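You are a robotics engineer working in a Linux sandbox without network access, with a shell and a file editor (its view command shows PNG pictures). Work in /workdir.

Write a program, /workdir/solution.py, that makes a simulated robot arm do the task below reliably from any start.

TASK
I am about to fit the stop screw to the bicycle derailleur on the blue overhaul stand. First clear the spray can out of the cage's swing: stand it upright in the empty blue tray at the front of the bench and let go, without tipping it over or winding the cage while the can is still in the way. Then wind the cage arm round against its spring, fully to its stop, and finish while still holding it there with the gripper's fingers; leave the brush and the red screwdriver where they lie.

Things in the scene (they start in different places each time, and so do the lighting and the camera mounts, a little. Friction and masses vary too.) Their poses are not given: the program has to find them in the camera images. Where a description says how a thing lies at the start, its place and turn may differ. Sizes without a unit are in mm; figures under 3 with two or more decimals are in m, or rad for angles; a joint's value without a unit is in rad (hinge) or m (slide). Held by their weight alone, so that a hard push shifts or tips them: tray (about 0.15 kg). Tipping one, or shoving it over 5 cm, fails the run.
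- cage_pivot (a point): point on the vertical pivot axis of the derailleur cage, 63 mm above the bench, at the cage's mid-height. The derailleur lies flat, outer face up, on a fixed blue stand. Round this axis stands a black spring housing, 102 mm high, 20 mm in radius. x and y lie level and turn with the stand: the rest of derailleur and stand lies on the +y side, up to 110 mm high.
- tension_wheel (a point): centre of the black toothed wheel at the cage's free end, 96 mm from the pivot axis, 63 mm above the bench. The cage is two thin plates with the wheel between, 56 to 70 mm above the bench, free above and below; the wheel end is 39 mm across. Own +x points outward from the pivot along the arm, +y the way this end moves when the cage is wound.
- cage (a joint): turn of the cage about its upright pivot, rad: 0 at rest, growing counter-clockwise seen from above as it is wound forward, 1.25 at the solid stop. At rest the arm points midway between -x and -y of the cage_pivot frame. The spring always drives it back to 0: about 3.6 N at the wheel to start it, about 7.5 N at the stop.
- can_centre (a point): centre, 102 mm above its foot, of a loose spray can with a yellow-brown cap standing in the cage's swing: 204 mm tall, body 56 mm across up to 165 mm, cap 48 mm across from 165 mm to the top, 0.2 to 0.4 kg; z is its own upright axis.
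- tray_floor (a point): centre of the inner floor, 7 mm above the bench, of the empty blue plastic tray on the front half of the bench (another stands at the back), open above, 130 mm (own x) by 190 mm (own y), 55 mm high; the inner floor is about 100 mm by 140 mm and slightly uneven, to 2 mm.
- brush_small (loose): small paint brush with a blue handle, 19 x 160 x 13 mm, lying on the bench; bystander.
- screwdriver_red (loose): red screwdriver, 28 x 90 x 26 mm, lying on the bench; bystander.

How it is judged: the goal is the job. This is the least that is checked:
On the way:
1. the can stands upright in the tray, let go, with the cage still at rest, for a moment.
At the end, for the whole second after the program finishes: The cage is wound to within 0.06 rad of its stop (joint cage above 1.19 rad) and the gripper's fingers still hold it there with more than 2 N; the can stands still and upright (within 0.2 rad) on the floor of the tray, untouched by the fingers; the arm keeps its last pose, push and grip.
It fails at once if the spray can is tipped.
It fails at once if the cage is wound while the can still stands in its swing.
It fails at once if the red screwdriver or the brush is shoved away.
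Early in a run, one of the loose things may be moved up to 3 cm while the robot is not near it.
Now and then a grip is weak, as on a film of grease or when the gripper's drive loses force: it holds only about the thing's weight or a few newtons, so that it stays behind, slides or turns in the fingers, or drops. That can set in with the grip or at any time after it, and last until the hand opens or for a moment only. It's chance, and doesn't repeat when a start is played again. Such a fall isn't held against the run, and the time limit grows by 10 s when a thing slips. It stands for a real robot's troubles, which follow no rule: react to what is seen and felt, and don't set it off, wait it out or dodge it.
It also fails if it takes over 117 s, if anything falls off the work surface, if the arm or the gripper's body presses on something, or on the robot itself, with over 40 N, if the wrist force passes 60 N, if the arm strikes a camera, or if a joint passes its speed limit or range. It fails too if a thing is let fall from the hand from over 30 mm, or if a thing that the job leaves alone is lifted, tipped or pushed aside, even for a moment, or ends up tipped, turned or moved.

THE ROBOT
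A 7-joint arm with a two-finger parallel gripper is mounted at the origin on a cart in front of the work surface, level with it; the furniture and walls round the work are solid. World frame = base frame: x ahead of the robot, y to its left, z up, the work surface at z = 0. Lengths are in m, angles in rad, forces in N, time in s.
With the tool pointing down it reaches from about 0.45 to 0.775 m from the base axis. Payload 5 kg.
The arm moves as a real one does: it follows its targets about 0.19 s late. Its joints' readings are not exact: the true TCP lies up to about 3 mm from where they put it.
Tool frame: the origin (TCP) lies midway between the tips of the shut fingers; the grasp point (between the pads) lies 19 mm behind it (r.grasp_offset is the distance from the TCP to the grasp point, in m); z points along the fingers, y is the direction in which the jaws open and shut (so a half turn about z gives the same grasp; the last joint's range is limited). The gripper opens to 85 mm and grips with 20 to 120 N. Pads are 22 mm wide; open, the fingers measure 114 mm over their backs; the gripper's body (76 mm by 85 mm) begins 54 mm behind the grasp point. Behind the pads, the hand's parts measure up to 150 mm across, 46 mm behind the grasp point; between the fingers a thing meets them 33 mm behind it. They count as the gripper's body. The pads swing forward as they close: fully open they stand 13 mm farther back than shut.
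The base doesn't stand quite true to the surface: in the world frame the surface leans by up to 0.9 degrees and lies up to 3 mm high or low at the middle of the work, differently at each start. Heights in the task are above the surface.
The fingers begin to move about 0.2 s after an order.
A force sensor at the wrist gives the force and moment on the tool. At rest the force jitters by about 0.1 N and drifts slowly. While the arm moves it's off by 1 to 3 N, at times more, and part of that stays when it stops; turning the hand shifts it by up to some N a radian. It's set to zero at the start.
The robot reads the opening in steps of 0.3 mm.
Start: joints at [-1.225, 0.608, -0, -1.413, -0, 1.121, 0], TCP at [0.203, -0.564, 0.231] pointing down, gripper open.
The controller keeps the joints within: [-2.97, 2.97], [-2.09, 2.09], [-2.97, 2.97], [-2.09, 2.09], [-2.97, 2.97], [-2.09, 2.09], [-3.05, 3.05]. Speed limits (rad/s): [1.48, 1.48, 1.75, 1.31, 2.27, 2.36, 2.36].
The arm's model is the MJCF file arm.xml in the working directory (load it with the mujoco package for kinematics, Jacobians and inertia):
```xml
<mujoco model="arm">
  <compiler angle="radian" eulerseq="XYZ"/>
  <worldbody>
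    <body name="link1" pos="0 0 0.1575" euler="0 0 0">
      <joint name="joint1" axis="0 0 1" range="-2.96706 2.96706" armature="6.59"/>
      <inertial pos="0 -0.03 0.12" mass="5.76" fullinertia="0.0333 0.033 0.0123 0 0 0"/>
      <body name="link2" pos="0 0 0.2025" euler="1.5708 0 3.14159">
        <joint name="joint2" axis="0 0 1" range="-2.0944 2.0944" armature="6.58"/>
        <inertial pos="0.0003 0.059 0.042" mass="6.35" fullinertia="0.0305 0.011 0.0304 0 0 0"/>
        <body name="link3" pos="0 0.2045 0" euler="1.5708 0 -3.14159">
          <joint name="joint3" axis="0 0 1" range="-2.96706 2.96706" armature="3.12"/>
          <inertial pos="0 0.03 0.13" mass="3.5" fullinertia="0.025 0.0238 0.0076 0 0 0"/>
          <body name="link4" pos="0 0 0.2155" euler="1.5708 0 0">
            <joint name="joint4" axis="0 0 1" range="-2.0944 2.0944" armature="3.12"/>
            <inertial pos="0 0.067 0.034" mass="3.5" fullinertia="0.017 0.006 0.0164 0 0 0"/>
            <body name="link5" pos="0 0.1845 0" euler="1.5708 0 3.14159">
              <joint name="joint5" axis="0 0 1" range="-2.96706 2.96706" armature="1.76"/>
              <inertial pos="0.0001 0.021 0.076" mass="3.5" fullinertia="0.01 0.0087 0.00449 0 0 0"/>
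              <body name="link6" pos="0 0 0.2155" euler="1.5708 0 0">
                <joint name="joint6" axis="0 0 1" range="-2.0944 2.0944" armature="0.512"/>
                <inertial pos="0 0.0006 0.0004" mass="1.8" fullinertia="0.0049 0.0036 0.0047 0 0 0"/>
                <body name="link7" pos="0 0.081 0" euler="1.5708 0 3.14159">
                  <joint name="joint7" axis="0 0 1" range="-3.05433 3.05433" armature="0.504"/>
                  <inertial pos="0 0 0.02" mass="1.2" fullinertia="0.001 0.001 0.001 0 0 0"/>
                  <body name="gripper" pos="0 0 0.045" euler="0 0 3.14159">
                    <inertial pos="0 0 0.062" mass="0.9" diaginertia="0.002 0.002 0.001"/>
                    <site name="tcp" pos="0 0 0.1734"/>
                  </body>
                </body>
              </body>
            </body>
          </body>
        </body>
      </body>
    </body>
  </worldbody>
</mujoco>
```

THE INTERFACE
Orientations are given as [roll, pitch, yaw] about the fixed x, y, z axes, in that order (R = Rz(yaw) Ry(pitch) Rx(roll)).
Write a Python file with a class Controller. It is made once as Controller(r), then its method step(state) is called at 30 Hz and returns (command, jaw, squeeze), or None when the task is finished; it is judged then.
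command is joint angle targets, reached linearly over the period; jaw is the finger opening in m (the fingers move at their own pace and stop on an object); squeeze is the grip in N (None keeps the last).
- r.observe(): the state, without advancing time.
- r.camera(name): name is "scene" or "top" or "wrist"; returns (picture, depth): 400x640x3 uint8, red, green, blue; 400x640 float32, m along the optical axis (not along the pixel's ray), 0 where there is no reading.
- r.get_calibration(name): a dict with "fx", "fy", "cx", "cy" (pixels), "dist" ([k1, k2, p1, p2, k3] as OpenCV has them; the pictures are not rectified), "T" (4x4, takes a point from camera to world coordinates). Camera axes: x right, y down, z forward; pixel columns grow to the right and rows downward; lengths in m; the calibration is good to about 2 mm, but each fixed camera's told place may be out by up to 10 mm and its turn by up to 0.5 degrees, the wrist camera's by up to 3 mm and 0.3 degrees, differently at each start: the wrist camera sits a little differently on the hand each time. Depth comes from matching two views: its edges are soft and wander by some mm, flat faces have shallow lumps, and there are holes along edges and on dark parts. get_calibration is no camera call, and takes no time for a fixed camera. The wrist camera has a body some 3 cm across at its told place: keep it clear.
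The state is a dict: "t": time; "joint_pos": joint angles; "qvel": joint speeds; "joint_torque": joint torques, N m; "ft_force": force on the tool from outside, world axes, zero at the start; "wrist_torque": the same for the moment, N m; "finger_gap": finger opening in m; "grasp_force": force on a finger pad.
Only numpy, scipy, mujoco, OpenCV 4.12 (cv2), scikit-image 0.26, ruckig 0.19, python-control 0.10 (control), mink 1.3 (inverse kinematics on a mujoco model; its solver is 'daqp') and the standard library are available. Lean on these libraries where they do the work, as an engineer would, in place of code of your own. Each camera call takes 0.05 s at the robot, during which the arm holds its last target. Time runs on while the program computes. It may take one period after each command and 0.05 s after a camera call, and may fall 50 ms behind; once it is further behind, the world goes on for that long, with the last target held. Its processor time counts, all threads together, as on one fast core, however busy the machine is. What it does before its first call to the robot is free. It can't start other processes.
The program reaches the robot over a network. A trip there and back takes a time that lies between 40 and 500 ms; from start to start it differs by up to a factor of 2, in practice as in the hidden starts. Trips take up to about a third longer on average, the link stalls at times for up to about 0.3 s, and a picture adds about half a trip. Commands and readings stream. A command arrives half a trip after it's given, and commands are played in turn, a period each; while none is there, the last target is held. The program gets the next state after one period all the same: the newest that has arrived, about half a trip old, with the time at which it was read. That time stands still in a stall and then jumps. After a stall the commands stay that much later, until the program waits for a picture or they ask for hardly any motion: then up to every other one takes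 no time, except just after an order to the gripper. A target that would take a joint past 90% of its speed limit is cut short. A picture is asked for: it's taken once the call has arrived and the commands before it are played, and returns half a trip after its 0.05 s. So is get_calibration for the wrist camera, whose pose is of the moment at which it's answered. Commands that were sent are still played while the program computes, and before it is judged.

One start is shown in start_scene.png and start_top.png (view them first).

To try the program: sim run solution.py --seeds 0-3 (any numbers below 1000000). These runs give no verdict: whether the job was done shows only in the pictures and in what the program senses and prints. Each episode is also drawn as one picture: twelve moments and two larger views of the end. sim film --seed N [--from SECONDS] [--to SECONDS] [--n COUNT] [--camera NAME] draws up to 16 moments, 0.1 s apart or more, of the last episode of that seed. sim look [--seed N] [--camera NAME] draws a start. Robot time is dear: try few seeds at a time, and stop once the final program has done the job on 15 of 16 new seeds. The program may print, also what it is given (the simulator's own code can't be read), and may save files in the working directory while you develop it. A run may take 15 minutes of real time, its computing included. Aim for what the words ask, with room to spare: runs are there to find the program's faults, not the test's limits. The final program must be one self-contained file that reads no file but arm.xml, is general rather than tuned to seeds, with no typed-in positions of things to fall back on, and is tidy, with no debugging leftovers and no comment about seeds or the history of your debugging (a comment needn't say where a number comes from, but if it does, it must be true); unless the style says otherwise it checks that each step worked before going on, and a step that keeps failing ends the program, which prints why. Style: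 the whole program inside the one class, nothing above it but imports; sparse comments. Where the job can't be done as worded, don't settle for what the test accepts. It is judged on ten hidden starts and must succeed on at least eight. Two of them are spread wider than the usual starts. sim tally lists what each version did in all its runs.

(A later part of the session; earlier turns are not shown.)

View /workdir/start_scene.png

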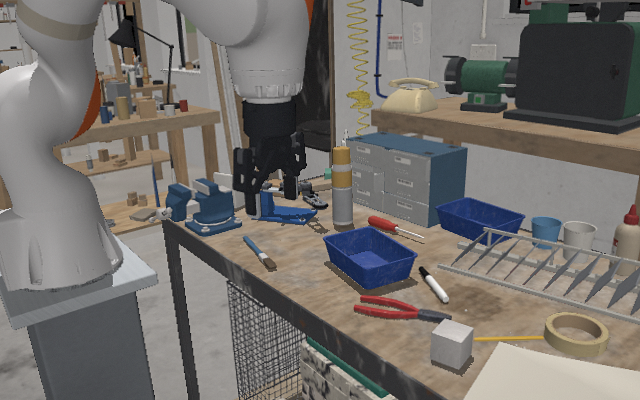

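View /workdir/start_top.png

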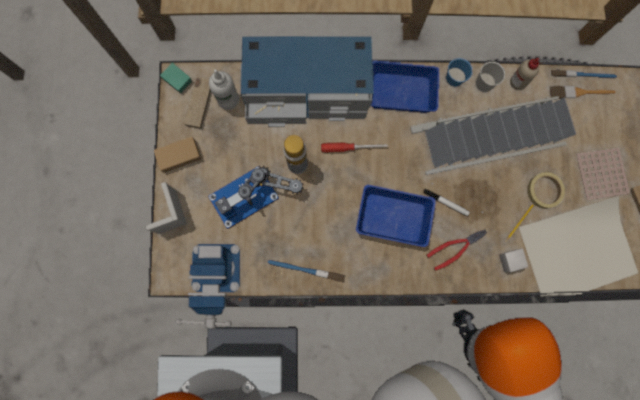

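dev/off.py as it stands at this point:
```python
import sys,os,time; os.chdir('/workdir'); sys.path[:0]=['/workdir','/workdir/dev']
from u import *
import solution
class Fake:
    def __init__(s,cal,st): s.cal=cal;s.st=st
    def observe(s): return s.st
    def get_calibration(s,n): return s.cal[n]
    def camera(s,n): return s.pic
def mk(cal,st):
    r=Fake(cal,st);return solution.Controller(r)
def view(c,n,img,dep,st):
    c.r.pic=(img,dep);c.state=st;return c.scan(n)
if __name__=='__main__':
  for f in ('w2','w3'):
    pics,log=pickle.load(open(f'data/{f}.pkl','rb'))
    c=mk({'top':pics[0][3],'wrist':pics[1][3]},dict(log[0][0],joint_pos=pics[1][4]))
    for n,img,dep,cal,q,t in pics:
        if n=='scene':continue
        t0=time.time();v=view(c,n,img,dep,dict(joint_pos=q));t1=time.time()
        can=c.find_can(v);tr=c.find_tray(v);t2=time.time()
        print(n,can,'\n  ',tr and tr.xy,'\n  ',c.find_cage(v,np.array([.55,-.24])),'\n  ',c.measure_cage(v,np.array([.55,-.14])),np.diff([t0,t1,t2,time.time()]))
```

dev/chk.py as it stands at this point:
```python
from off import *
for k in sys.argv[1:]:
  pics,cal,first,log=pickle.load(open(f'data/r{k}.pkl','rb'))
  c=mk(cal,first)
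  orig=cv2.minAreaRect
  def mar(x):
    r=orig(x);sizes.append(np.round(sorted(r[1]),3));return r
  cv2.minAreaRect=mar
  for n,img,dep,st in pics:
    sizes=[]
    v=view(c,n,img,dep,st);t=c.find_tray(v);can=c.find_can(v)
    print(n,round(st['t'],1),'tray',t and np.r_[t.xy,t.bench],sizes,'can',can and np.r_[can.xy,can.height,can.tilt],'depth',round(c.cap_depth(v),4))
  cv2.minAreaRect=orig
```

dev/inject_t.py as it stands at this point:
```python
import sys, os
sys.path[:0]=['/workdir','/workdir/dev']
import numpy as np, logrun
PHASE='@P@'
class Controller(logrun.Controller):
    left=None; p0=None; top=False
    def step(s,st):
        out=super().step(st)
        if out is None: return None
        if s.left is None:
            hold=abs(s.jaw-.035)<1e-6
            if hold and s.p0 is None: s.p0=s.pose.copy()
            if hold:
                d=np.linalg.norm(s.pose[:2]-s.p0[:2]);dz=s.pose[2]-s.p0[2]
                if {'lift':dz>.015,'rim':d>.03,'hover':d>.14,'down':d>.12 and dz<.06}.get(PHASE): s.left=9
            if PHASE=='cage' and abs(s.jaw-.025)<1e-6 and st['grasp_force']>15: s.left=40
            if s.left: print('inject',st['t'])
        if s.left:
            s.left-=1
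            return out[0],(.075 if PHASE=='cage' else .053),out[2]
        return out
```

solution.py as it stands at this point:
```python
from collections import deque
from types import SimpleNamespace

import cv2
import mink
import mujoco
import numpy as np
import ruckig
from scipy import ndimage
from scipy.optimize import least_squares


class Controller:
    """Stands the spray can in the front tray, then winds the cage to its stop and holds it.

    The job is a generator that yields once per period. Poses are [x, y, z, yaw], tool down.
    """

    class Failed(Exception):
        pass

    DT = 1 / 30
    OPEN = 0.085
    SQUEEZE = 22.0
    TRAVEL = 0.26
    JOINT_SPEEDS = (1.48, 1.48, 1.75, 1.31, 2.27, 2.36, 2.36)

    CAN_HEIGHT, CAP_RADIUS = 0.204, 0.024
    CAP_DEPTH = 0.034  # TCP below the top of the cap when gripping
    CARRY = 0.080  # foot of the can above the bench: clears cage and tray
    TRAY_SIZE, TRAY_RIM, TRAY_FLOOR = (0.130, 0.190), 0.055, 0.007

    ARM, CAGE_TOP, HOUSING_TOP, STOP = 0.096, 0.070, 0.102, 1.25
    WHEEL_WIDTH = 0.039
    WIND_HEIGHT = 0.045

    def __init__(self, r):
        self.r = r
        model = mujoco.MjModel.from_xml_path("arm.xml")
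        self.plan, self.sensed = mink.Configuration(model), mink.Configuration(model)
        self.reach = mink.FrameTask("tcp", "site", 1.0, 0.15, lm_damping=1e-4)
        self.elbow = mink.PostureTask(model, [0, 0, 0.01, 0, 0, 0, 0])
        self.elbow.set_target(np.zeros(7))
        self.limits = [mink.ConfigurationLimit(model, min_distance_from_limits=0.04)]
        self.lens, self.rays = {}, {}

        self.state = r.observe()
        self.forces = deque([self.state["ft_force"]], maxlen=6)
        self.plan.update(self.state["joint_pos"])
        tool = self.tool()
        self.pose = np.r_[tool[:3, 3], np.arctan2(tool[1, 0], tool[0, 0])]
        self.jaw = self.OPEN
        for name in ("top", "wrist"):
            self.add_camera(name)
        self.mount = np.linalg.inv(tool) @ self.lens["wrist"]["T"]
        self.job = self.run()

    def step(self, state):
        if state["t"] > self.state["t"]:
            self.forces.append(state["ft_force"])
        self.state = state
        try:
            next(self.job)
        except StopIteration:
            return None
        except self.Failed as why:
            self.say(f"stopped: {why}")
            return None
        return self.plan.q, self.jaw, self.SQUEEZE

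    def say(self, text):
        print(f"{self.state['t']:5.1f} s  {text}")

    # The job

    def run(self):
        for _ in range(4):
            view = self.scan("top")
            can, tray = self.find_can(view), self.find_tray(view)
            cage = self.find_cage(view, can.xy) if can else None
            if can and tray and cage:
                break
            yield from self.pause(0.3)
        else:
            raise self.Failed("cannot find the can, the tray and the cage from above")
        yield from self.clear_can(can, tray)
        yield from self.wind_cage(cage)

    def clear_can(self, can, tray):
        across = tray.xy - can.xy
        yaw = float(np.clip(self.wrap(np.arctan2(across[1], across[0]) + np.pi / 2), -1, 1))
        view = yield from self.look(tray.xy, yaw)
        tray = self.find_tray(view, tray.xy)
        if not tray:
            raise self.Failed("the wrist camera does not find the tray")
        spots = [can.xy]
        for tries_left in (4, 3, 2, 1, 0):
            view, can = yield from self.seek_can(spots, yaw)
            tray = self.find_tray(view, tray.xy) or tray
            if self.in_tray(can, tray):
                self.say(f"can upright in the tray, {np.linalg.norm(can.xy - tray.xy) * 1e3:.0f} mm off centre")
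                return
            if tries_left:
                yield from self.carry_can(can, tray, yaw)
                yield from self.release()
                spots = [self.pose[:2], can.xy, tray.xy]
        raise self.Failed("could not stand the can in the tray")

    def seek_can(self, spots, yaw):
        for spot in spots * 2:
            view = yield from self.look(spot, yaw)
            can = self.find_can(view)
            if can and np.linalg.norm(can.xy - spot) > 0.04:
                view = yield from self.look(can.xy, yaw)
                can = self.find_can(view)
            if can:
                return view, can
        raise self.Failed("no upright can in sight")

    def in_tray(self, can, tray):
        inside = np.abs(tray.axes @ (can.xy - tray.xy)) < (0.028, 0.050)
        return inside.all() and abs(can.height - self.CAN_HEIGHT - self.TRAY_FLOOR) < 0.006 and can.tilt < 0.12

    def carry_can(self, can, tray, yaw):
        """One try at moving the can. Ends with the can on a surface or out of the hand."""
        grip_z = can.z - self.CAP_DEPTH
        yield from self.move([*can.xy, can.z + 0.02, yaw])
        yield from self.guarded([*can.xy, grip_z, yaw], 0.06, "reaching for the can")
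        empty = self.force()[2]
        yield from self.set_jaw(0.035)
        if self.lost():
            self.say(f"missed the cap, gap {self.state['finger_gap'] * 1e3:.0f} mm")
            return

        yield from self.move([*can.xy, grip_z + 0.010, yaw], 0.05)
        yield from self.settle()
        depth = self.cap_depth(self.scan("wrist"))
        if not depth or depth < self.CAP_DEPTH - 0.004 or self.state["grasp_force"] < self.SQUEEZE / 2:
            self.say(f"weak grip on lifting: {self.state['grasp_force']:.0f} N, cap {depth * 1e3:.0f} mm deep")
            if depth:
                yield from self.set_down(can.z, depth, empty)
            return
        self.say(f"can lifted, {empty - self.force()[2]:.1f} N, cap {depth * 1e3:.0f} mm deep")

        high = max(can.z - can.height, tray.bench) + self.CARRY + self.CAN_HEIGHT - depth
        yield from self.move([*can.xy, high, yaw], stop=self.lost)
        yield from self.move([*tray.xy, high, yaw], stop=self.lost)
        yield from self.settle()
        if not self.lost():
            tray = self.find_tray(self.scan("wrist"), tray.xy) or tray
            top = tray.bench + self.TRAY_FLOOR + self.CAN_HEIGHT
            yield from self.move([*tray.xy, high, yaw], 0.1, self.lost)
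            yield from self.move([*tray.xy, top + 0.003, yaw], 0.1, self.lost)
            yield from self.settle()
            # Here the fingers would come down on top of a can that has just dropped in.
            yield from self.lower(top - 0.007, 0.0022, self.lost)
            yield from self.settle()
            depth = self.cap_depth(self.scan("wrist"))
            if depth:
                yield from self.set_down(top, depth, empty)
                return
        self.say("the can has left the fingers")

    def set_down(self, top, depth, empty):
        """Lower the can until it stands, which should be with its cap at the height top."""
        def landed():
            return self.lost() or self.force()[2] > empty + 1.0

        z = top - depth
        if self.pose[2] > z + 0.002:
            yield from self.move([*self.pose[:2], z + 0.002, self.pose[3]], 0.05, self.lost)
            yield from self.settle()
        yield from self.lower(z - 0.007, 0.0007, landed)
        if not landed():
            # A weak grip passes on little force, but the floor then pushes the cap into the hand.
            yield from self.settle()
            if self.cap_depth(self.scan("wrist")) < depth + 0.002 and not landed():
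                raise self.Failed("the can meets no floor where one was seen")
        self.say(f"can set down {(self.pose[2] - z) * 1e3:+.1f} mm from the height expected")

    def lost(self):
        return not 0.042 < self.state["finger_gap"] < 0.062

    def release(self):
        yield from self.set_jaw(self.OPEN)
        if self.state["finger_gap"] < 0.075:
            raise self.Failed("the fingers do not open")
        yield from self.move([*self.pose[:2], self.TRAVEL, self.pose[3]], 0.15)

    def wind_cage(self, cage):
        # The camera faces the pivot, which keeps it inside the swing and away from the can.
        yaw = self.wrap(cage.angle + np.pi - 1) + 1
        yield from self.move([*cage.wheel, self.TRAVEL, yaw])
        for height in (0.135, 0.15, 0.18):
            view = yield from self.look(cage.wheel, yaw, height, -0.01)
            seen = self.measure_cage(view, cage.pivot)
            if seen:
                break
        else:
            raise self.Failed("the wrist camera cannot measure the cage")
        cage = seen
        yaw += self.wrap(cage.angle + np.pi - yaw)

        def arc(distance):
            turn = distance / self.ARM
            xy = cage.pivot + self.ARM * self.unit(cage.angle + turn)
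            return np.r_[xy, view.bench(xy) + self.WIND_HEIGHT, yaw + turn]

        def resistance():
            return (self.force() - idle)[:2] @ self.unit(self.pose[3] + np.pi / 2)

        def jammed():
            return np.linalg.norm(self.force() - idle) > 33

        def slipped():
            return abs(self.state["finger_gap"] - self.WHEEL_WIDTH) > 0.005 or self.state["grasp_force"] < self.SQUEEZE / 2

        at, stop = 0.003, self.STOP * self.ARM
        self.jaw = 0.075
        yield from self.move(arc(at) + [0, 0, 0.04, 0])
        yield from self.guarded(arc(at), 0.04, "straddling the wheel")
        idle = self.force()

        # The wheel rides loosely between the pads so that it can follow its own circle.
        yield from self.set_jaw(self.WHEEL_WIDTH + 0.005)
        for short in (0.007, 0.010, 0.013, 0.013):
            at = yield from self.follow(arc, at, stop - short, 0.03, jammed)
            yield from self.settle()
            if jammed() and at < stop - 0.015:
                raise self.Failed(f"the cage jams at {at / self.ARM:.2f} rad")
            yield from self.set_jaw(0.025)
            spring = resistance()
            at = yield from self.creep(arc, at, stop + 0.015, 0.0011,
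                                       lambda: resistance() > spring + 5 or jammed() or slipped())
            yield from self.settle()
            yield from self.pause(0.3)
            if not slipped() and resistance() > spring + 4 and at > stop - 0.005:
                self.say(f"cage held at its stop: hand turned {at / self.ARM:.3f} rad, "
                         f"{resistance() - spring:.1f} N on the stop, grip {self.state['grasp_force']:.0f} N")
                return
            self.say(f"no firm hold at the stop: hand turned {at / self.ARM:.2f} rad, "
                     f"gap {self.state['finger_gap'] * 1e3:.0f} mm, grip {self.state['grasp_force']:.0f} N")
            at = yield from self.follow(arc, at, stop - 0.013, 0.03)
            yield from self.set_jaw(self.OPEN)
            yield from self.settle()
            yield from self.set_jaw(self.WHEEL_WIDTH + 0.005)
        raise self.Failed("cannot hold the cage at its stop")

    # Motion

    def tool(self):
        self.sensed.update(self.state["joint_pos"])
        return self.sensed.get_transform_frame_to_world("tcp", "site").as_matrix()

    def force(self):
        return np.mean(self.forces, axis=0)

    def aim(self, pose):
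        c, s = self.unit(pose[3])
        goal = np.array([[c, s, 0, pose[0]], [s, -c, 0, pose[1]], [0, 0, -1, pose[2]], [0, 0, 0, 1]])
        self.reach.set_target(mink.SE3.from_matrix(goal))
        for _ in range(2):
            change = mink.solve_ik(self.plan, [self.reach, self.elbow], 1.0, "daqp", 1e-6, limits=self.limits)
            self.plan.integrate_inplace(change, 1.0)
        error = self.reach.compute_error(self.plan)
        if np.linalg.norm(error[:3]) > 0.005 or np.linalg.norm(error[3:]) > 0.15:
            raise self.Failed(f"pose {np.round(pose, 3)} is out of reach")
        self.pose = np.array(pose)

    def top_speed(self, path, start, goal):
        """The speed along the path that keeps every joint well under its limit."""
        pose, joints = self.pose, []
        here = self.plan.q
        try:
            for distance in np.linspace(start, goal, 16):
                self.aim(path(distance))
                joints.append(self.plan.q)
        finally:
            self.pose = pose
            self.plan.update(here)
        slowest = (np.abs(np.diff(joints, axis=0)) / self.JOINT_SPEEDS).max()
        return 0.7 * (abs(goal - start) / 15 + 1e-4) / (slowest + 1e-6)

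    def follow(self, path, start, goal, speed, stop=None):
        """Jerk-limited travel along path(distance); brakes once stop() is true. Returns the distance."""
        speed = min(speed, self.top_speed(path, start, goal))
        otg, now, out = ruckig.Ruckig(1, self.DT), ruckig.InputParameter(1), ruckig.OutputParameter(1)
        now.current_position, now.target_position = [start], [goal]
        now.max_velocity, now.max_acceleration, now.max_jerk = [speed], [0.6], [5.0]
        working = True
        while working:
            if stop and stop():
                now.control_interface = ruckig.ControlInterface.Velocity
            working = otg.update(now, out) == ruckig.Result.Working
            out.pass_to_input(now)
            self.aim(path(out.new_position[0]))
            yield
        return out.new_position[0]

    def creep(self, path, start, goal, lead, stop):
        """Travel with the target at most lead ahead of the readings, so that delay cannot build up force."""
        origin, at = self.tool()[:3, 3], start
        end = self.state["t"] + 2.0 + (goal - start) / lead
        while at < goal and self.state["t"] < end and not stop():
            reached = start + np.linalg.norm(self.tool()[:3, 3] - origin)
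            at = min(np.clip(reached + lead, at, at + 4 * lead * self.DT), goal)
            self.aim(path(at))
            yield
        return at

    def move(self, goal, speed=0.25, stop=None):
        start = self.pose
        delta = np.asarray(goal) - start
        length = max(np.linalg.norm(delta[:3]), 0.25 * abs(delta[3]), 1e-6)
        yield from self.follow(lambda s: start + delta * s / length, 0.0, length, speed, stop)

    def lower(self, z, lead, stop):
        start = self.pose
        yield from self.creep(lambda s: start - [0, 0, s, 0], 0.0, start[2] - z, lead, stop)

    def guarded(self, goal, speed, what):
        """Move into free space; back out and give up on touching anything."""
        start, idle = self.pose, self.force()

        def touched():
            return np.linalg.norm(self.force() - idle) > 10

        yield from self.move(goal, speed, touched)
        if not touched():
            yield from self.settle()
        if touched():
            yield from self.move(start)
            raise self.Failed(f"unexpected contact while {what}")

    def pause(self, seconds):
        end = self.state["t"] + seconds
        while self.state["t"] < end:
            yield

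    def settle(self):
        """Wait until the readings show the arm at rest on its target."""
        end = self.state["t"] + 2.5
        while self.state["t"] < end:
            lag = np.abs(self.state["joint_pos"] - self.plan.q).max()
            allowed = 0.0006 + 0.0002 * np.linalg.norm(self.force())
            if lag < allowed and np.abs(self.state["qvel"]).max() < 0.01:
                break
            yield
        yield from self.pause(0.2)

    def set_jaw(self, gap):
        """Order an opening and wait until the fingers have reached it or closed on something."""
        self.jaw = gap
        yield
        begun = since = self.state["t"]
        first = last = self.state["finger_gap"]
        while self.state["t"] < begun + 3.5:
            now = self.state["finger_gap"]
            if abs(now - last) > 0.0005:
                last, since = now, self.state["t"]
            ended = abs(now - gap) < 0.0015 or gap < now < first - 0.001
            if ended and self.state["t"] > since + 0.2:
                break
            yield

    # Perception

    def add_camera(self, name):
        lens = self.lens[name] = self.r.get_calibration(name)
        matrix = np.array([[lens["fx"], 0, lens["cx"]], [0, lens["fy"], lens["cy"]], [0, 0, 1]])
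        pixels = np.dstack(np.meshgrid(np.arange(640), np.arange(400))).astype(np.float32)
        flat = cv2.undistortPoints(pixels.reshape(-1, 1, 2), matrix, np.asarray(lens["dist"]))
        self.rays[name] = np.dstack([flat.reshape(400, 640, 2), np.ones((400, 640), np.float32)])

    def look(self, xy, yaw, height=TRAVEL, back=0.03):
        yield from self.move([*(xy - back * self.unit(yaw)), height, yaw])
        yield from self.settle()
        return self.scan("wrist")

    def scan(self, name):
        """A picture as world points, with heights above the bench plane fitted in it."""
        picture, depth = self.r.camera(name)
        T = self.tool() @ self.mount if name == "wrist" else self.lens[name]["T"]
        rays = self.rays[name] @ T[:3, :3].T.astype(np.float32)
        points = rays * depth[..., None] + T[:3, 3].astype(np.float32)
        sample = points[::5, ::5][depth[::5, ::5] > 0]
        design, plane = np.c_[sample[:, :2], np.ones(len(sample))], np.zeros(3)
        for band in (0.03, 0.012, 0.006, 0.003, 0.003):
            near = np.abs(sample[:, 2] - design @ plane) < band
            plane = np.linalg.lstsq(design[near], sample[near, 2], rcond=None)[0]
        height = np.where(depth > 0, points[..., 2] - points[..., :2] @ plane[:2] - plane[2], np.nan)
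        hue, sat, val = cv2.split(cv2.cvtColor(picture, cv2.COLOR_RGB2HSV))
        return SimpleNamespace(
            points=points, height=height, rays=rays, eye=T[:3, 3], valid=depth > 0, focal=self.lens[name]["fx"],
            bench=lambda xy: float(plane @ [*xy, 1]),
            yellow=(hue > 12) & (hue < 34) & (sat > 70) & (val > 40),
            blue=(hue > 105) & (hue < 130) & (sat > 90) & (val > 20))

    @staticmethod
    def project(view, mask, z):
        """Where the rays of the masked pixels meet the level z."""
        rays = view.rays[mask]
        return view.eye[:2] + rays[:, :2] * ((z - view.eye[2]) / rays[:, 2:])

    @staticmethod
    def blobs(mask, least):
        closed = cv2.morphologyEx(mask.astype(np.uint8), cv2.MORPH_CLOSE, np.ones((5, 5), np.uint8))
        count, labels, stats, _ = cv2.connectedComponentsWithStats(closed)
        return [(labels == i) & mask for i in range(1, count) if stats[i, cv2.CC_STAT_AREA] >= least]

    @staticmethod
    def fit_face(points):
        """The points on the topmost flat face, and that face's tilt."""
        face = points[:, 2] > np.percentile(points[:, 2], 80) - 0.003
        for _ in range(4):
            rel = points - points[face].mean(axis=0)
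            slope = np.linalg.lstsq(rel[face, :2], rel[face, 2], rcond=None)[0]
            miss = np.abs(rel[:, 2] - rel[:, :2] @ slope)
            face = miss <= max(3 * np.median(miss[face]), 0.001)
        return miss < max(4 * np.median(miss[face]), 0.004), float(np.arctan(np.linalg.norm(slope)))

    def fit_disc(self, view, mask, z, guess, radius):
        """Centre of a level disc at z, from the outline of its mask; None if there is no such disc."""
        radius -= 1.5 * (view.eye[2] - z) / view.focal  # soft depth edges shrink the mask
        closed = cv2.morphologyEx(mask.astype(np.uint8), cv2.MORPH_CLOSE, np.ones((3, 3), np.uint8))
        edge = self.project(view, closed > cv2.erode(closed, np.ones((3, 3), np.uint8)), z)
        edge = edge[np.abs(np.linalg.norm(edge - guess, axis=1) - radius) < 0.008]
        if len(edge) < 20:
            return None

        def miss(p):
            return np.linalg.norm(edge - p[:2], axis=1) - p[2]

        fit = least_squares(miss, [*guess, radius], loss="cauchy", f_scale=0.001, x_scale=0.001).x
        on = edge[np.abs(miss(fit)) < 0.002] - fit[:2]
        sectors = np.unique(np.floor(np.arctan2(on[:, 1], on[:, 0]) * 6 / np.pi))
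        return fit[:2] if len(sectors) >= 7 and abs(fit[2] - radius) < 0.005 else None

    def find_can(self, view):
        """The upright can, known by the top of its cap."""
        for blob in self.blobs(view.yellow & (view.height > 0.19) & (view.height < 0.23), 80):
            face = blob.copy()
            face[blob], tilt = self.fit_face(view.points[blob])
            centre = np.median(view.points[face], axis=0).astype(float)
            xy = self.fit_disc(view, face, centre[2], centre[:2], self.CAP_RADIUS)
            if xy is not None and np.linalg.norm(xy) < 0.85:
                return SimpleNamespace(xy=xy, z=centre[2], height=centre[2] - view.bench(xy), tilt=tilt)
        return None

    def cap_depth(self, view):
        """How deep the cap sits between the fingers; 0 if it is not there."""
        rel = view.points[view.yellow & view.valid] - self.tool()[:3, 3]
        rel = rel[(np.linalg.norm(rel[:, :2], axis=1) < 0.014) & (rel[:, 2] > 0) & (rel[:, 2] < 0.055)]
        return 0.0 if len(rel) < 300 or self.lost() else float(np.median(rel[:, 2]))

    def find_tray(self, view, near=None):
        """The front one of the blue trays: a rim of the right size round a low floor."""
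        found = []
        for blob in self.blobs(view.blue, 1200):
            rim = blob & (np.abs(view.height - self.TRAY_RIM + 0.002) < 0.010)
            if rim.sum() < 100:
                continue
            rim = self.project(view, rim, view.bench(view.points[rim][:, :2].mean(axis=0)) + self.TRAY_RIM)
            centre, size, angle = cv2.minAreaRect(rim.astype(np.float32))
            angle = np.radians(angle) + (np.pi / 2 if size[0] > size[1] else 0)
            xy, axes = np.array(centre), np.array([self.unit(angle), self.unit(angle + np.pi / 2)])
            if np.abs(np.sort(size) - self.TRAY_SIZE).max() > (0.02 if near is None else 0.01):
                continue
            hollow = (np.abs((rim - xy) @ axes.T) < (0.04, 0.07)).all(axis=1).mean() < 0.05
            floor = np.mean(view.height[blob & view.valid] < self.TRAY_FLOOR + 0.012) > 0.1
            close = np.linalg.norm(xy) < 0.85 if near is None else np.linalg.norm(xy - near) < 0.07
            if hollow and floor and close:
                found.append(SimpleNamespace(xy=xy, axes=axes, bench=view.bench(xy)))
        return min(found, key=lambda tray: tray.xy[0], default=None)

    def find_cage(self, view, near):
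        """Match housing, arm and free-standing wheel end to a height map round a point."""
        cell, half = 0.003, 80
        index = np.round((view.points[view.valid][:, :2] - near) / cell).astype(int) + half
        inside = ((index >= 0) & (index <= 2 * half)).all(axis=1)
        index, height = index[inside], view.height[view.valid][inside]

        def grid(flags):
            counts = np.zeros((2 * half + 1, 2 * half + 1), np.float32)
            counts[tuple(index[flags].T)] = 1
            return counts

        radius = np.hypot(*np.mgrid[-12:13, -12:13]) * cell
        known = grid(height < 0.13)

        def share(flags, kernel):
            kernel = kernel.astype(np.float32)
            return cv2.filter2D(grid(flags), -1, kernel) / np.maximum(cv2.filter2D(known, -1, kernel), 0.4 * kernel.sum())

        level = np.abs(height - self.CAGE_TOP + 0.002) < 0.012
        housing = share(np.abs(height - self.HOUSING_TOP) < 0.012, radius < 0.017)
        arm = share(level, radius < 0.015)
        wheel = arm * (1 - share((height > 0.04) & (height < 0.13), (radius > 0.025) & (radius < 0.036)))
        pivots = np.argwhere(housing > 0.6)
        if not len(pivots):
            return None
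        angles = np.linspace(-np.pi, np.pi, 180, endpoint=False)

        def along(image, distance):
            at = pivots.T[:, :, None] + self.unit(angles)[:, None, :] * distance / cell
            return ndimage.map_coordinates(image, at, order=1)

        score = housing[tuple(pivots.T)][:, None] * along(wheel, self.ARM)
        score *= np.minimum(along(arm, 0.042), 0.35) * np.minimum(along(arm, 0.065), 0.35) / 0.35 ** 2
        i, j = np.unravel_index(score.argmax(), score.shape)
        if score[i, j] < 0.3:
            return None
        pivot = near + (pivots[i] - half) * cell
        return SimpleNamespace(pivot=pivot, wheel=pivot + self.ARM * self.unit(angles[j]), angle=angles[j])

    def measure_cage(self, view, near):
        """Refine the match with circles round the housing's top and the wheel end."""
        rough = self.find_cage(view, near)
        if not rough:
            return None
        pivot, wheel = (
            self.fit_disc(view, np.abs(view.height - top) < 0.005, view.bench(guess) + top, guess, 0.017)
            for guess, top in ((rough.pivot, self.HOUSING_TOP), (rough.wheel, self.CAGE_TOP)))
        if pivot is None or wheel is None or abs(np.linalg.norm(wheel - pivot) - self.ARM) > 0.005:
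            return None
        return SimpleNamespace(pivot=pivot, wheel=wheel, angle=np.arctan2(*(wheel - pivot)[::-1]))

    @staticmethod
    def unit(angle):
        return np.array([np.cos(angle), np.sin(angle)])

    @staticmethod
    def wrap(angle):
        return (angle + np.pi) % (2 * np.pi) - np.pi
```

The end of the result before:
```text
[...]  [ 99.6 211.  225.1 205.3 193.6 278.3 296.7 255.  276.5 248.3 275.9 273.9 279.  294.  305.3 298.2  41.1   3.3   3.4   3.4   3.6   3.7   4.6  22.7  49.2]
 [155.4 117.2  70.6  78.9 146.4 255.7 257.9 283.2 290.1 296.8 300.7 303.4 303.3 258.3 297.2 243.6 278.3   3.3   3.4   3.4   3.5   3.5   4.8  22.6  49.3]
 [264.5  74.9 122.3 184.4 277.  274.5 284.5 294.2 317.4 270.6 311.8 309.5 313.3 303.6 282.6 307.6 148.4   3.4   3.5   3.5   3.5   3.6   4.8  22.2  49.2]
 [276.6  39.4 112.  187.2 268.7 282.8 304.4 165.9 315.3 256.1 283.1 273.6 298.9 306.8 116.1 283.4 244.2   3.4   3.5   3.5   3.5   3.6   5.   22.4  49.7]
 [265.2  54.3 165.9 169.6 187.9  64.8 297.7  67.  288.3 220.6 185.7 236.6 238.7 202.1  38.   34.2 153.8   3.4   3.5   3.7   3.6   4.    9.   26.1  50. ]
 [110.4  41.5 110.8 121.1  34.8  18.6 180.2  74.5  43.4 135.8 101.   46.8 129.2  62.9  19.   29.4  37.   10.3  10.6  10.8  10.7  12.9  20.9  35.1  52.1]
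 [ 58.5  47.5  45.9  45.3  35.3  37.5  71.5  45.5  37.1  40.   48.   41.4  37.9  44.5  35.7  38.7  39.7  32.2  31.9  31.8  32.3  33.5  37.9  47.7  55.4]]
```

```bash
cd /workdir; python - <<'E'
s=open('solution.py').read()
def rep(a,b,new):
    global s
    i=s.index(a);j=s.index(b,i);s=s[:i]+new+s[j:]
def sub(a,b):
    global s
    assert s.count(a)==1,a
    s=s.replace(a,b)
rep("        yield from self.move([*can.xy, grip_z + 0.010","    def lost(",'''        # A fall on to the tray would topple the can, so the grip is checked over the flat bench.
        high = grip_z + self.CARRY + tray.bench - (can.z - self.CAN_HEIGHT)
        for z, speed in ((grip_z + 0.010, 0.05), (high, 0.25)):
            yield from self.move([*can.xy, z, yaw], speed, self.lost)
            yield from self.settle()
            view = self.scan("wrist")
            depth = self.cap_depth(view)
            if depth < self.CAP_DEPTH - 0.003 or self.state["grasp_force"] < self.SQUEEZE / 2:
                self.say(f"weak grip: {self.state['grasp_force']:.0f} N, cap {depth * 1e3:.0f} mm deep")
                yield from self.set_down(can.z, empty)
                return
        self.say(f"can lifted, {empty - self.force()[2]:.1f} N, cap {depth * 1e3:.0f} mm deep")

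        tray = self.find_tray(view, tray.xy) or tray
        top = tray.bench + self.TRAY_FLOOR + self.CAN_HEIGHT
        yield from self.move([*tray.xy, high, yaw], 0.25, self.lost)
        yield from self.move([*tray.xy, top - depth + 0.018, yaw], 0.25, self.lost)
        yield from self.settle()
        yield from self.set_down(top, empty)

    def set_down(self, top, empty):
        """Lower the can until it stands, which should be with its cap at the height top."""
        def landed():
            return self.lost() or self.force()[2] > empty + 1.0

        x, y, z, yaw = self.pose
        if z > top and not self.lost():
            # Just below this height the fingers would come down on a can that has dropped.
            yield from self.move([x, y, top + 0.003, yaw], 0.15, self.lost)
            yield from self.settle()
            yield from self.lower(top - 0.007, 0.002, landed)
            yield from self.settle()
        depth = self.cap_depth(self.scan("wrist"))
        if not depth:
            self.say("the can has left the fingers")
            return
        z = top - depth
        if self.pose[2] > z + 0.002:
            yield from self.move([x, y, z + 0.002, yaw], 0.06, self.lost)
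            yield from self.settle()
        yield from self.lower(z - 0.007, 0.0007, landed)
        if not landed():
            # A weak grip passes on little force, but the floor then pushes the cap into the hand.
            yield from self.settle()
            if self.cap_depth(self.scan("wrist")) < depth + 0.002 and not landed():
                raise self.Failed("the can meets no floor where one was seen")
        self.say(f"can set down {(self.pose[2] - z) * 1e3:+.1f} mm from the height expected")

''')
sub("[speed], [0.6], [5.0]","[speed], [0.8], [8.0]")
sub("SQUEEZE = 22.0","SQUEEZE = 20.0")
sub("for spot in spots * 2:","for spot in spots + spots[:1]:")
open('solution.py','w').write(s)
E
cd dev; python - <<'E'
from off import *
for k in range(6,19):
  pics,cal,first,log=pickle.load(open(f'data/r{k}.pkl','rb'))
  c=mk(cal,first);o=[]
  for n,img,dep,st in pics[:5]:
    t=c.find_tray(view(c,n,img,dep,st),None if n=='top' else last)
    if t: last=t.xy;o.append(f"{st['t']:.1f}:{np.round(t.xy*1e3)}")
    else: o.append('-')
  print(k,*o)
E
sed -i "s/'lift':dz>.015/'lift':dz>.06/" inject_t.py; cat > inj_weak.py <<'E'
import sys
sys.path[:0]=['/workdir','/workdir/dev']
import numpy as np, logrun
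class Controller(logrun.Controller):
    n=0; done=False
    def cap_depth(s,v):
        s.n+=1
        return super().cap_depth(v)-(.006 if s.n==2 else 0)
    def wind_cage(s,cage):
        for _ in range(5):
            c=s.find_can(s.scan('wrist'));print('can',c.xy,c.z,c.tilt);yield from s.pause(.13)
        yield from super().wind_cage(cage)
E
cd ..; sim run dev/inj_weak.py --seeds 12
```

```text
6 0.2:[ 498. -446.] 3.6:[ 527. -448.] 6.5:[ 528. -448.] - 15.9:[ 527. -448.]
7 0.3:[ 517. -462.] 4.1:[ 538. -446.] 7.2:[ 539. -447.] 13.7:[ 539. -447.] 17.7:[ 538. -447.]
8 0.3:[ 489. -424.] 4.1:[ 494. -417.] 7.3:[ 495. -418.] 13.8:[ 496. -418.] 18.0:[ 494. -417.]
9 0.3:[ 520. -429.] 4.4:[ 548. -442.] 7.5:[ 550. -440.] 13.7:[ 550. -439.] 18.0:[ 548. -443.]
10 0.4:[ 525. -436.] 5.0:[ 508. -445.] 8.3:[ 508. -445.] 14.8:[ 510. -443.] 19.0:[ 508. -445.]
11 0.4:[ 462. -409.] 3.6:[ 465. -413.] 6.4:[ 440. -402.] 12.1:[ 441. -402.] 16.9:[ 440. -402.]
12 0.3:[ 516. -458.] 3.9:[ 537. -458.] 7.2:[ 539. -458.] - 19.0:[ 539. -458.]
13 0.2:[ 468. -440.] 3.5:[ 483. -433.] 6.6:[ 485. -433.] - 18.6:[ 484. -433.]
14 0.3:[ 472. -433.] 3.9:[ 480. -433.] - - 21.9:[ 480. -433.]
15 0.2:[ 493. -409.] 3.8:[ 493. -411.] 7.1:[ 501. -429.] 13.3:[ 501. -429.] 17.3:[ 500. -431.]
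16 0.2:[ 493. -409.] 3.9:[ 493. -411.] 7.1:[ 501. -429.] 13.3:[ 501. -429.] 17.3:[ 500. -431.]
17 0.3:[ 524. -430.] 4.1:[ 524. -407.] 7.1:[ 525. -406.] 13.2:[ 526. -406.] 17.0:[ 525. -407.]
18 0.2:[ 530. -409.] 3.8:[ 519. -408.] 6.4:[ 520. -408.] 11.9:[ 520. -408.] 18.3:[ 550. -390.]
seed 12: ran (68.81 s)
  peaks (forces smoothed over 0.04 s; joint_speed as a share of its limit): {'wrist_N': 25.7, 'joint_speed': 0.32}
  printed:
     13.5 s  weak grip: 21 N, cap 28 mm deep
     22.6 s  can set down -0.4 mm from the height expected
     33.9 s  can lifted, 3.6 N, cap 34 mm deep
     41.7 s  can set down -1.6 mm from the height expected
     45.0 s  can upright in the tray, 7 mm off centre
    can [ 0.52504183 -0.40970175] 0.21456851065158844 0.02197164297103882
    can [ 0.52498931 -0.40977297] 0.2145746350288391 0.02230876311659813
    can [ 0.52507604 -0.40970243] 0.21456563472747803 0.021406034007668495
    can [ 0.52495717 -0.40969812] 0.2145945280790329 0.0208805650472641
    can [ 0.52495735 -0.40963939] 0.2145375907421112 0.023326130583882332
     67.1 s  cage held at its stop: hand turned 1.268 rad, 10.8 N on the stop, grip 24 N
    log 19
seed 12 drawn, picture: /workdir/pics/film_20_12.png
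1 run
```

```bash
cd /workdir; python - <<'E'
s=open('solution.py').read()
def rep(a,b,new):
    global s
    i=s.index(a);j=s.index(b,i);s=s[:i]+new+s[j:]
def sub(a,b):
    global s
    assert s.count(a)==1,a
    s=s.replace(a,b)
rep("    def find_tray(","    def find_cage(",'''    def blue_rims(self, view):
        """For each blue thing with a low floor, its points at the height of a tray's rim."""
        for blob in self.blobs(view.blue, 1200):
            rim = blob & (np.abs(view.height - self.TRAY_RIM + 0.002) < 0.010)
            if rim.sum() > 100 and np.mean(view.height[blob] < self.TRAY_FLOOR + 0.012) > 0.1:
                yield self.project(view, rim, view.bench(view.points[rim][:, :2].mean(axis=0)) + self.TRAY_RIM)

    def fit_tray(self, view, rim, xy, angle):
        """Fit the tray's outline to a whole or partly seen rim; None if it does not match."""
        rim = rim[::1 + len(rim) // 400]

        def beyond(p):
            return np.abs(self.in_frame(rim - p[:2], p[2])) - np.array(self.TRAY_SIZE) / 2 + 0.004

        fit = least_squares(lambda p: beyond(p).max(axis=1), [*xy, angle],
                            loss="soft_l1", f_scale=0.003, x_scale=[1, 1, 10]).x
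        on = np.abs(beyond(fit)) < 0.007
        if on.any(axis=1).mean() < 0.85 or on.mean(axis=0).min() < 0.12:
            return None
        return SimpleNamespace(xy=fit[:2], angle=fit[2], bench=view.bench(fit[:2]))

    def find_tray(self, view):
        """The front one of the blue trays, if it is wholly in view."""
        found = []
        for rim in self.blue_rims(view):
            xy, size, angle = cv2.minAreaRect(rim.astype(np.float32))
            if np.abs(np.sort(size) - self.TRAY_SIZE).max() < 0.02 and np.linalg.norm(xy) < 0.85:
                found.append(self.fit_tray(view, rim, xy, np.radians(angle + 90 * (size[0] > size[1]))))
        return min(filter(None, found), key=lambda tray: tray.xy[0], default=None)

    def track_tray(self, view, tray):
        """Where the tray stands now, or where it stood if too little of it is in view."""
        for rim in self.blue_rims(view):
            if np.linalg.norm(rim.mean(axis=0) - tray.xy) < 0.1:
                seen = self.fit_tray(view, rim, tray.xy, tray.angle)
                if seen and np.linalg.norm(seen.xy - tray.xy) < 0.06:
                    return seen
        return tray

''')
sub("tray = self.find_tray(view, tray.xy)\n","tray = self.find_tray(view)\n")
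s=s.replace("self.find_tray(view, tray.xy) or tray","self.track_tray(view, tray)")
sub("np.abs(tray.axes @ (can.xy - tray.xy))","np.abs(self.in_frame(can.xy - tray.xy, tray.angle))")
sub('''    @staticmethod
    def wrap(''','''    @staticmethod
    def in_frame(xy, angle):
        c, s = np.cos(angle), np.sin(angle)
        return xy @ np.array([[c, -s], [s, c]])

    @staticmethod
    def wrap(''')
open('solution.py','w').write(s)
E
cd dev; cat > trk.py <<'E'
from off import *
from types import SimpleNamespace as NS
rng=np.random.default_rng(0)
for k in map(int,sys.argv[1:]):
  pics,cal,first,log=pickle.load(open(f'data/r{k}.pkl','rb'))
  c=mk(cal,first);o=[]
  for i,(n,img,dep,st) in enumerate(pics[:6]):
    v=view(c,n,img,dep,st)
    if i<2: t=c.find_tray(v);o.append(f"{np.round(t.xy*1e3)}");continue
    t2=c.track_tray(v,t);e=[]
    for a in range(8):
        p=NS(xy=t2.xy+.035*c.unit(a*.785),angle=t2.angle+rng.uniform(-.25,.25));q=c.track_tray(v,p);e.append(np.linalg.norm(q.xy-t2.xy))
    o.append(f"{'!' if t2 is t else ''}{np.round(t2.xy*1e3)}({max(e)*1e3:.0f})");t=t2
  print(k,*o)
E
time python trk.py $(seq 4 19)
```

```text
4 [ 506. -411.] [ 502. -413.] [ 508. -427.](0) [ 508. -431.](0) [ 505. -431.](0) [ 505. -430.](0)
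5 [ 518. -426.]
6 [ 496. -445.] [ 527. -448.] [ 529. -444.](0) [ 530. -440.](0) [ 527. -449.](0) [ 527. -448.](0)
7 [ 517. -460.] [ 538. -446.] [ 539. -443.](0) [ 541. -443.](0) [ 539. -446.](0) [ 539. -446.](0)
8 [ 487. -422.] [ 494. -418.] [ 497. -415.](0) [ 499. -414.](0) [ 494. -417.](0) [ 495. -417.](0)
9 [ 518. -427.] [ 548. -442.] [ 548. -437.](0) [ 550. -437.](0) [ 548. -441.](0) [ 549. -441.](0)
10 [ 525. -435.] [ 508. -445.] [ 508. -442.](0) [ 508. -440.](0) [ 508. -446.](0) [ 509. -445.](0)
11 [ 461. -407.] [ 465. -414.] [ 442. -399.](0) [ 443. -398.](0) [ 442. -399.](0) [ 443. -398.](0)
12 [ 514. -457.] [ 537. -458.] [ 540. -455.](0) [ 542. -457.](0) [ 540. -455.](0) [ 542. -457.](0)
13 [ 466. -439.] [ 483. -434.] [ 488. -429.](0) [ 489. -432.](0) [ 487. -431.](0) [ 488. -430.](0)
14 [ 469. -432.] [ 481. -433.] [ 484. -431.](0) [ 485. -430.](0) [ 481. -433.](0) [ 484. -430.](0)
15 [ 491. -407.] [ 493. -411.] [ 501. -426.](0) [ 502. -426.](0) [ 500. -431.](0) [ 504. -435.](0)
16 [ 491. -407.] [ 493. -411.] [ 501. -426.](0) [ 503. -426.](0) [ 500. -430.](0) [ 505. -436.](0)
17 [ 522. -428.] [ 525. -407.] [ 525. -403.](0) [ 526. -402.](0) [ 525. -407.](0) [ 525. -406.](0)
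18 [ 529. -409.] [ 520. -408.] [ 521. -405.](0) [ 522. -404.](0) [ 550. -390.](0) [ 551. -388.](0)
19 [ 529. -410.] [ 520. -408.] [ 521. -406.](0) [ 522. -405.](0) [ 521. -405.](0) [ 522. -405.](0)

real	0m9.469s
user	0m9.982s
sys	0m0.981s
```

```bash
cd /workdir; sed -n 1,345p solution.py; awk 'length>120' solution.py
```

```text
from collections import deque
from types import SimpleNamespace

import cv2
import mink
import mujoco
import numpy as np
import ruckig
from scipy import ndimage
from scipy.optimize import least_squares


class Controller:
    """Stands the spray can in the front tray, then winds the cage to its stop and holds it.

    The job is a generator that yields once per period. Poses are [x, y, z, yaw], tool down.
    """

    class Failed(Exception):
        pass

    DT = 1 / 30
    OPEN = 0.085
    SQUEEZE = 20.0
    TRAVEL = 0.26
    JOINT_SPEEDS = (1.48, 1.48, 1.75, 1.31, 2.27, 2.36, 2.36)

    CAN_HEIGHT, CAP_RADIUS = 0.204, 0.024
    CAP_DEPTH = 0.034  # TCP below the top of the cap when gripping
    CARRY = 0.080  # foot of the can above the bench: clears cage and tray
    TRAY_SIZE, TRAY_RIM, TRAY_FLOOR = (0.130, 0.190), 0.055, 0.007

    ARM, CAGE_TOP, HOUSING_TOP, STOP = 0.096, 0.070, 0.102, 1.25
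    WHEEL_WIDTH = 0.039
    WIND_HEIGHT = 0.045

    def __init__(self, r):
        self.r = r
        model = mujoco.MjModel.from_xml_path("arm.xml")
        self.plan, self.sensed = mink.Configuration(model), mink.Configuration(model)
        self.reach = mink.FrameTask("tcp", "site", 1.0, 0.15, lm_damping=1e-4)
        self.elbow = mink.PostureTask(model, [0, 0, 0.01, 0, 0, 0, 0])
        self.elbow.set_target(np.zeros(7))
        self.limits = [mink.ConfigurationLimit(model, min_distance_from_limits=0.04)]
        self.lens, self.rays = {}, {}

        self.state = r.observe()
        self.forces = deque([self.state["ft_force"]], maxlen=6)
        self.plan.update(self.state["joint_pos"])
        tool = self.tool()
        self.pose = np.r_[tool[:3, 3], np.arctan2(tool[1, 0], tool[0, 0])]
        self.jaw = self.OPEN
        for name in ("top", "wrist"):
            self.add_camera(name)
        self.mount = np.linalg.inv(tool) @ self.lens["wrist"]["T"]
        self.job = self.run()

    def step(self, state):
        if state["t"] > self.state["t"]:
            self.forces.append(state["ft_force"])
        self.state = state
        try:
            next(self.job)
        except StopIteration:
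            return None
        except self.Failed as why:
            self.say(f"stopped: {why}")
            return None
        return self.plan.q, self.jaw, self.SQUEEZE

    def say(self, text):
        print(f"{self.state['t']:5.1f} s  {text}")

    # The job

    def run(self):
        for _ in range(4):
            view = self.scan("top")
            can, tray = self.find_can(view), self.find_tray(view)
            cage = self.find_cage(view, can.xy) if can else None
            if can and tray and cage:
                break
            yield from self.pause(0.3)
        else:
            raise self.Failed("cannot find the can, the tray and the cage from above")
        yield from self.clear_can(can, tray)
        yield from self.wind_cage(cage)

    def clear_can(self, can, tray):
        across = tray.xy - can.xy
        yaw = float(np.clip(self.wrap(np.arctan2(across[1], across[0]) + np.pi / 2), -1, 1))
        view = yield from self.look(tray.xy, yaw)
        tray = self.find_tray(view)
        if not tray:
            raise self.Failed("the wrist camera does not find the tray")
        spots = [can.xy]
        for tries_left in (4, 3, 2, 1, 0):
            view, can = yield from self.seek_can(spots, yaw)
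            tray = self.track_tray(view, tray)
            if self.in_tray(can, tray):
                self.say(f"can upright in the tray, {np.linalg.norm(can.xy - tray.xy) * 1e3:.0f} mm off centre")
                return
            if tries_left:
                yield from self.carry_can(can, tray, yaw)
                yield from self.release()
                spots = [self.pose[:2], can.xy, tray.xy]
        raise self.Failed("could not stand the can in the tray")

    def seek_can(self, spots, yaw):
        for spot in spots + spots[:1]:
            view = yield from self.look(spot, yaw)
            can = self.find_can(view)
            if can and np.linalg.norm(can.xy - spot) > 0.04:
                view = yield from self.look(can.xy, yaw)
                can = self.find_can(view)
            if can:
                return view, can
        raise self.Failed("no upright can in sight")

    def in_tray(self, can, tray):
        inside = np.abs(self.in_frame(can.xy - tray.xy, tray.angle)) < (0.028, 0.050)
        return inside.all() and abs(can.height - self.CAN_HEIGHT - self.TRAY_FLOOR) < 0.006 and can.tilt < 0.12

    def carry_can(self, can, tray, yaw):
        """One try at moving the can. Ends with the can on a surface or out of the hand."""
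        grip_z = can.z - self.CAP_DEPTH
        yield from self.move([*can.xy, can.z + 0.02, yaw])
        yield from self.guarded([*can.xy, grip_z, yaw], 0.06, "reaching for the can")
        empty = self.force()[2]
        yield from self.set_jaw(0.035)
        if self.lost():
            self.say(f"missed the cap, gap {self.state['finger_gap'] * 1e3:.0f} mm")
            return

        # A fall on to the tray would topple the can, so the grip is checked over the flat bench.
        high = grip_z + self.CARRY + tray.bench - (can.z - self.CAN_HEIGHT)
        for z, speed in ((grip_z + 0.010, 0.05), (high, 0.25)):
            yield from self.move([*can.xy, z, yaw], speed, self.lost)
            yield from self.settle()
            view = self.scan("wrist")
            depth = self.cap_depth(view)
            if depth < self.CAP_DEPTH - 0.003 or self.state["grasp_force"] < self.SQUEEZE / 2:
                self.say(f"weak grip: {self.state['grasp_force']:.0f} N, cap {depth * 1e3:.0f} mm deep")
                yield from self.set_down(can.z, empty)
                return
        self.say(f"can lifted, {empty - self.force()[2]:.1f} N, cap {depth * 1e3:.0f} mm deep")

        tray = self.track_tray(view, tray)
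        top = tray.bench + self.TRAY_FLOOR + self.CAN_HEIGHT
        yield from self.move([*tray.xy, high, yaw], 0.25, self.lost)
        yield from self.move([*tray.xy, top - depth + 0.018, yaw], 0.25, self.lost)
        yield from self.settle()
        yield from self.set_down(top, empty)

    def set_down(self, top, empty):
        """Lower the can until it stands, which should be with its cap at the height top."""
        def landed():
            return self.lost() or self.force()[2] > empty + 1.0

        x, y, z, yaw = self.pose
        if z > top and not self.lost():
            # Just below this height the fingers would come down on a can that has dropped.
            yield from self.move([x, y, top + 0.003, yaw], 0.15, self.lost)
            yield from self.settle()
            yield from self.lower(top - 0.007, 0.002, landed)
            yield from self.settle()
        depth = self.cap_depth(self.scan("wrist"))
        if not depth:
            self.say("the can has left the fingers")
            return
        z = top - depth
        if self.pose[2] > z + 0.002:
            yield from self.move([x, y, z + 0.002, yaw], 0.06, self.lost)
            yield from self.settle()
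        yield from self.lower(z - 0.007, 0.0007, landed)
        if not landed():
            # A weak grip passes on little force, but the floor then pushes the cap into the hand.
            yield from self.settle()
            if self.cap_depth(self.scan("wrist")) < depth + 0.002 and not landed():
                raise self.Failed("the can meets no floor where one was seen")
        self.say(f"can set down {(self.pose[2] - z) * 1e3:+.1f} mm from the height expected")

    def lost(self):
        return not 0.042 < self.state["finger_gap"] < 0.062

    def release(self):
        yield from self.set_jaw(self.OPEN)
        if self.state["finger_gap"] < 0.075:
            raise self.Failed("the fingers do not open")
        yield from self.move([*self.pose[:2], self.TRAVEL, self.pose[3]], 0.15)

    def wind_cage(self, cage):
        # The camera faces the pivot, which keeps it inside the swing and away from the can.
        yaw = self.wrap(cage.angle + np.pi - 1) + 1
        yield from self.move([*cage.wheel, self.TRAVEL, yaw])
        for height in (0.135, 0.15, 0.18):
            view = yield from self.look(cage.wheel, yaw, height, -0.01)
            seen = self.measure_cage(view, cage.pivot)
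            if seen:
                break
        else:
            raise self.Failed("the wrist camera cannot measure the cage")
        cage = seen
        yaw += self.wrap(cage.angle + np.pi - yaw)

        def arc(distance):
            turn = distance / self.ARM
            xy = cage.pivot + self.ARM * self.unit(cage.angle + turn)
            return np.r_[xy, view.bench(xy) + self.WIND_HEIGHT, yaw + turn]

        def resistance():
            return (self.force() - idle)[:2] @ self.unit(self.pose[3] + np.pi / 2)

        def jammed():
            return np.linalg.norm(self.force() - idle) > 33

        def slipped():
            return abs(self.state["finger_gap"] - self.WHEEL_WIDTH) > 0.005 or self.state["grasp_force"] < self.SQUEEZE / 2

        at, stop = 0.003, self.STOP * self.ARM
        self.jaw = 0.075
        yield from self.move(arc(at) + [0, 0, 0.04, 0])
        yield from self.guarded(arc(at), 0.04, "straddling the wheel")
        idle = self.force()

        # The wheel rides loosely between the pads so that it can follow its own circle.
        yield from self.set_jaw(self.WHEEL_WIDTH + 0.005)
        for short in (0.007, 0.010, 0.013, 0.013):
            at = yield from self.follow(arc, at, stop - short, 0.03, jammed)
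            yield from self.settle()
            if jammed() and at < stop - 0.015:
                raise self.Failed(f"the cage jams at {at / self.ARM:.2f} rad")
            yield from self.set_jaw(0.025)
            spring = resistance()
            at = yield from self.creep(arc, at, stop + 0.015, 0.0011,
                                       lambda: resistance() > spring + 5 or jammed() or slipped())
            yield from self.settle()
            yield from self.pause(0.3)
            if not slipped() and resistance() > spring + 4 and at > stop - 0.005:
                self.say(f"cage held at its stop: hand turned {at / self.ARM:.3f} rad, "
                         f"{resistance() - spring:.1f} N on the stop, grip {self.state['grasp_force']:.0f} N")
                return
            self.say(f"no firm hold at the stop: hand turned {at / self.ARM:.2f} rad, "
                     f"gap {self.state['finger_gap'] * 1e3:.0f} mm, grip {self.state['grasp_force']:.0f} N")
            at = yield from self.follow(arc, at, stop - 0.013, 0.03)
            yield from self.set_jaw(self.OPEN)
            yield from self.settle()
            yield from self.set_jaw(self.WHEEL_WIDTH + 0.005)
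        raise self.Failed("cannot hold the cage at its stop")

    # Motion

    def tool(self):
        self.sensed.update(self.state["joint_pos"])
        return self.sensed.get_transform_frame_to_world("tcp", "site").as_matrix()

    def force(self):
        return np.mean(self.forces, axis=0)

    def aim(self, pose):
        c, s = self.unit(pose[3])
        goal = np.array([[c, s, 0, pose[0]], [s, -c, 0, pose[1]], [0, 0, -1, pose[2]], [0, 0, 0, 1]])
        self.reach.set_target(mink.SE3.from_matrix(goal))
        for _ in range(2):
            change = mink.solve_ik(self.plan, [self.reach, self.elbow], 1.0, "daqp", 1e-6, limits=self.limits)
            self.plan.integrate_inplace(change, 1.0)
        error = self.reach.compute_error(self.plan)
        if np.linalg.norm(error[:3]) > 0.005 or np.linalg.norm(error[3:]) > 0.15:
            raise self.Failed(f"pose {np.round(pose, 3)} is out of reach")
        self.pose = np.array(pose)

    def top_speed(self, path, start, goal):
        """The speed along the path that keeps every joint well under its limit."""
        pose, joints = self.pose, []
        here = self.plan.q
        try:
            for distance in np.linspace(start, goal, 16):
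                self.aim(path(distance))
                joints.append(self.plan.q)
        finally:
            self.pose = pose
            self.plan.update(here)
        slowest = (np.abs(np.diff(joints, axis=0)) / self.JOINT_SPEEDS).max()
        return 0.7 * (abs(goal - start) / 15 + 1e-4) / (slowest + 1e-6)

    def follow(self, path, start, goal, speed, stop=None):
        """Jerk-limited travel along path(distance); brakes once stop() is true. Returns the distance."""
        speed = min(speed, self.top_speed(path, start, goal))
        otg, now, out = ruckig.Ruckig(1, self.DT), ruckig.InputParameter(1), ruckig.OutputParameter(1)
        now.current_position, now.target_position = [start], [goal]
        now.max_velocity, now.max_acceleration, now.max_jerk = [speed], [0.8], [8.0]
        working = True
        while working:
            if stop and stop():
                now.control_interface = ruckig.ControlInterface.Velocity
            working = otg.update(now, out) == ruckig.Result.Working
            out.pass_to_input(now)
            self.aim(path(out.new_position[0]))
            yield
        return out.new_position[0]

    def creep(self, path, start, goal, lead, stop):
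        """Travel with the target at most lead ahead of the readings, so that delay cannot build up force."""
        origin, at = self.tool()[:3, 3], start
        end = self.state["t"] + 2.0 + (goal - start) / lead
        while at < goal and self.state["t"] < end and not stop():
            reached = start + np.linalg.norm(self.tool()[:3, 3] - origin)
            at = min(np.clip(reached + lead, at, at + 4 * lead * self.DT), goal)
            self.aim(path(at))
            yield
        return at

    def move(self, goal, speed=0.25, stop=None):
        start = self.pose
        delta = np.asarray(goal) - start
        length = max(np.linalg.norm(delta[:3]), 0.25 * abs(delta[3]), 1e-6)
        yield from self.follow(lambda s: start + delta * s / length, 0.0, length, speed, stop)

    def lower(self, z, lead, stop):
        start = self.pose
        yield from self.creep(lambda s: start - [0, 0, s, 0], 0.0, start[2] - z, lead, stop)

    def guarded(self, goal, speed, what):
        """Move into free space; back out and give up on touching anything."""
        start, idle = self.pose, self.force()

        def touched():
            return np.linalg.norm(self.force() - idle) > 10

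        yield from self.move(goal, speed, touched)
        if not touched():
            yield from self.settle()
        if touched():
            yield from self.move(start)
            raise self.Failed(f"unexpected contact while {what}")

    def pause(self, seconds):
        end = self.state["t"] + seconds
        while self.state["t"] < end:
            yield

    def settle(self):
        """Wait until the readings show the arm at rest on its target."""
        end = self.state["t"] + 2.5
        while self.state["t"] < end:
            return abs(self.state["finger_gap"] - self.WHEEL_WIDTH) > 0.005 or self.state["grasp_force"] < self.SQUEEZE / 2
            return cv2.filter2D(grid(flags), -1, kernel) / np.maximum(cv2.filter2D(known, -1, kernel), 0.4 * kernel.sum())
```

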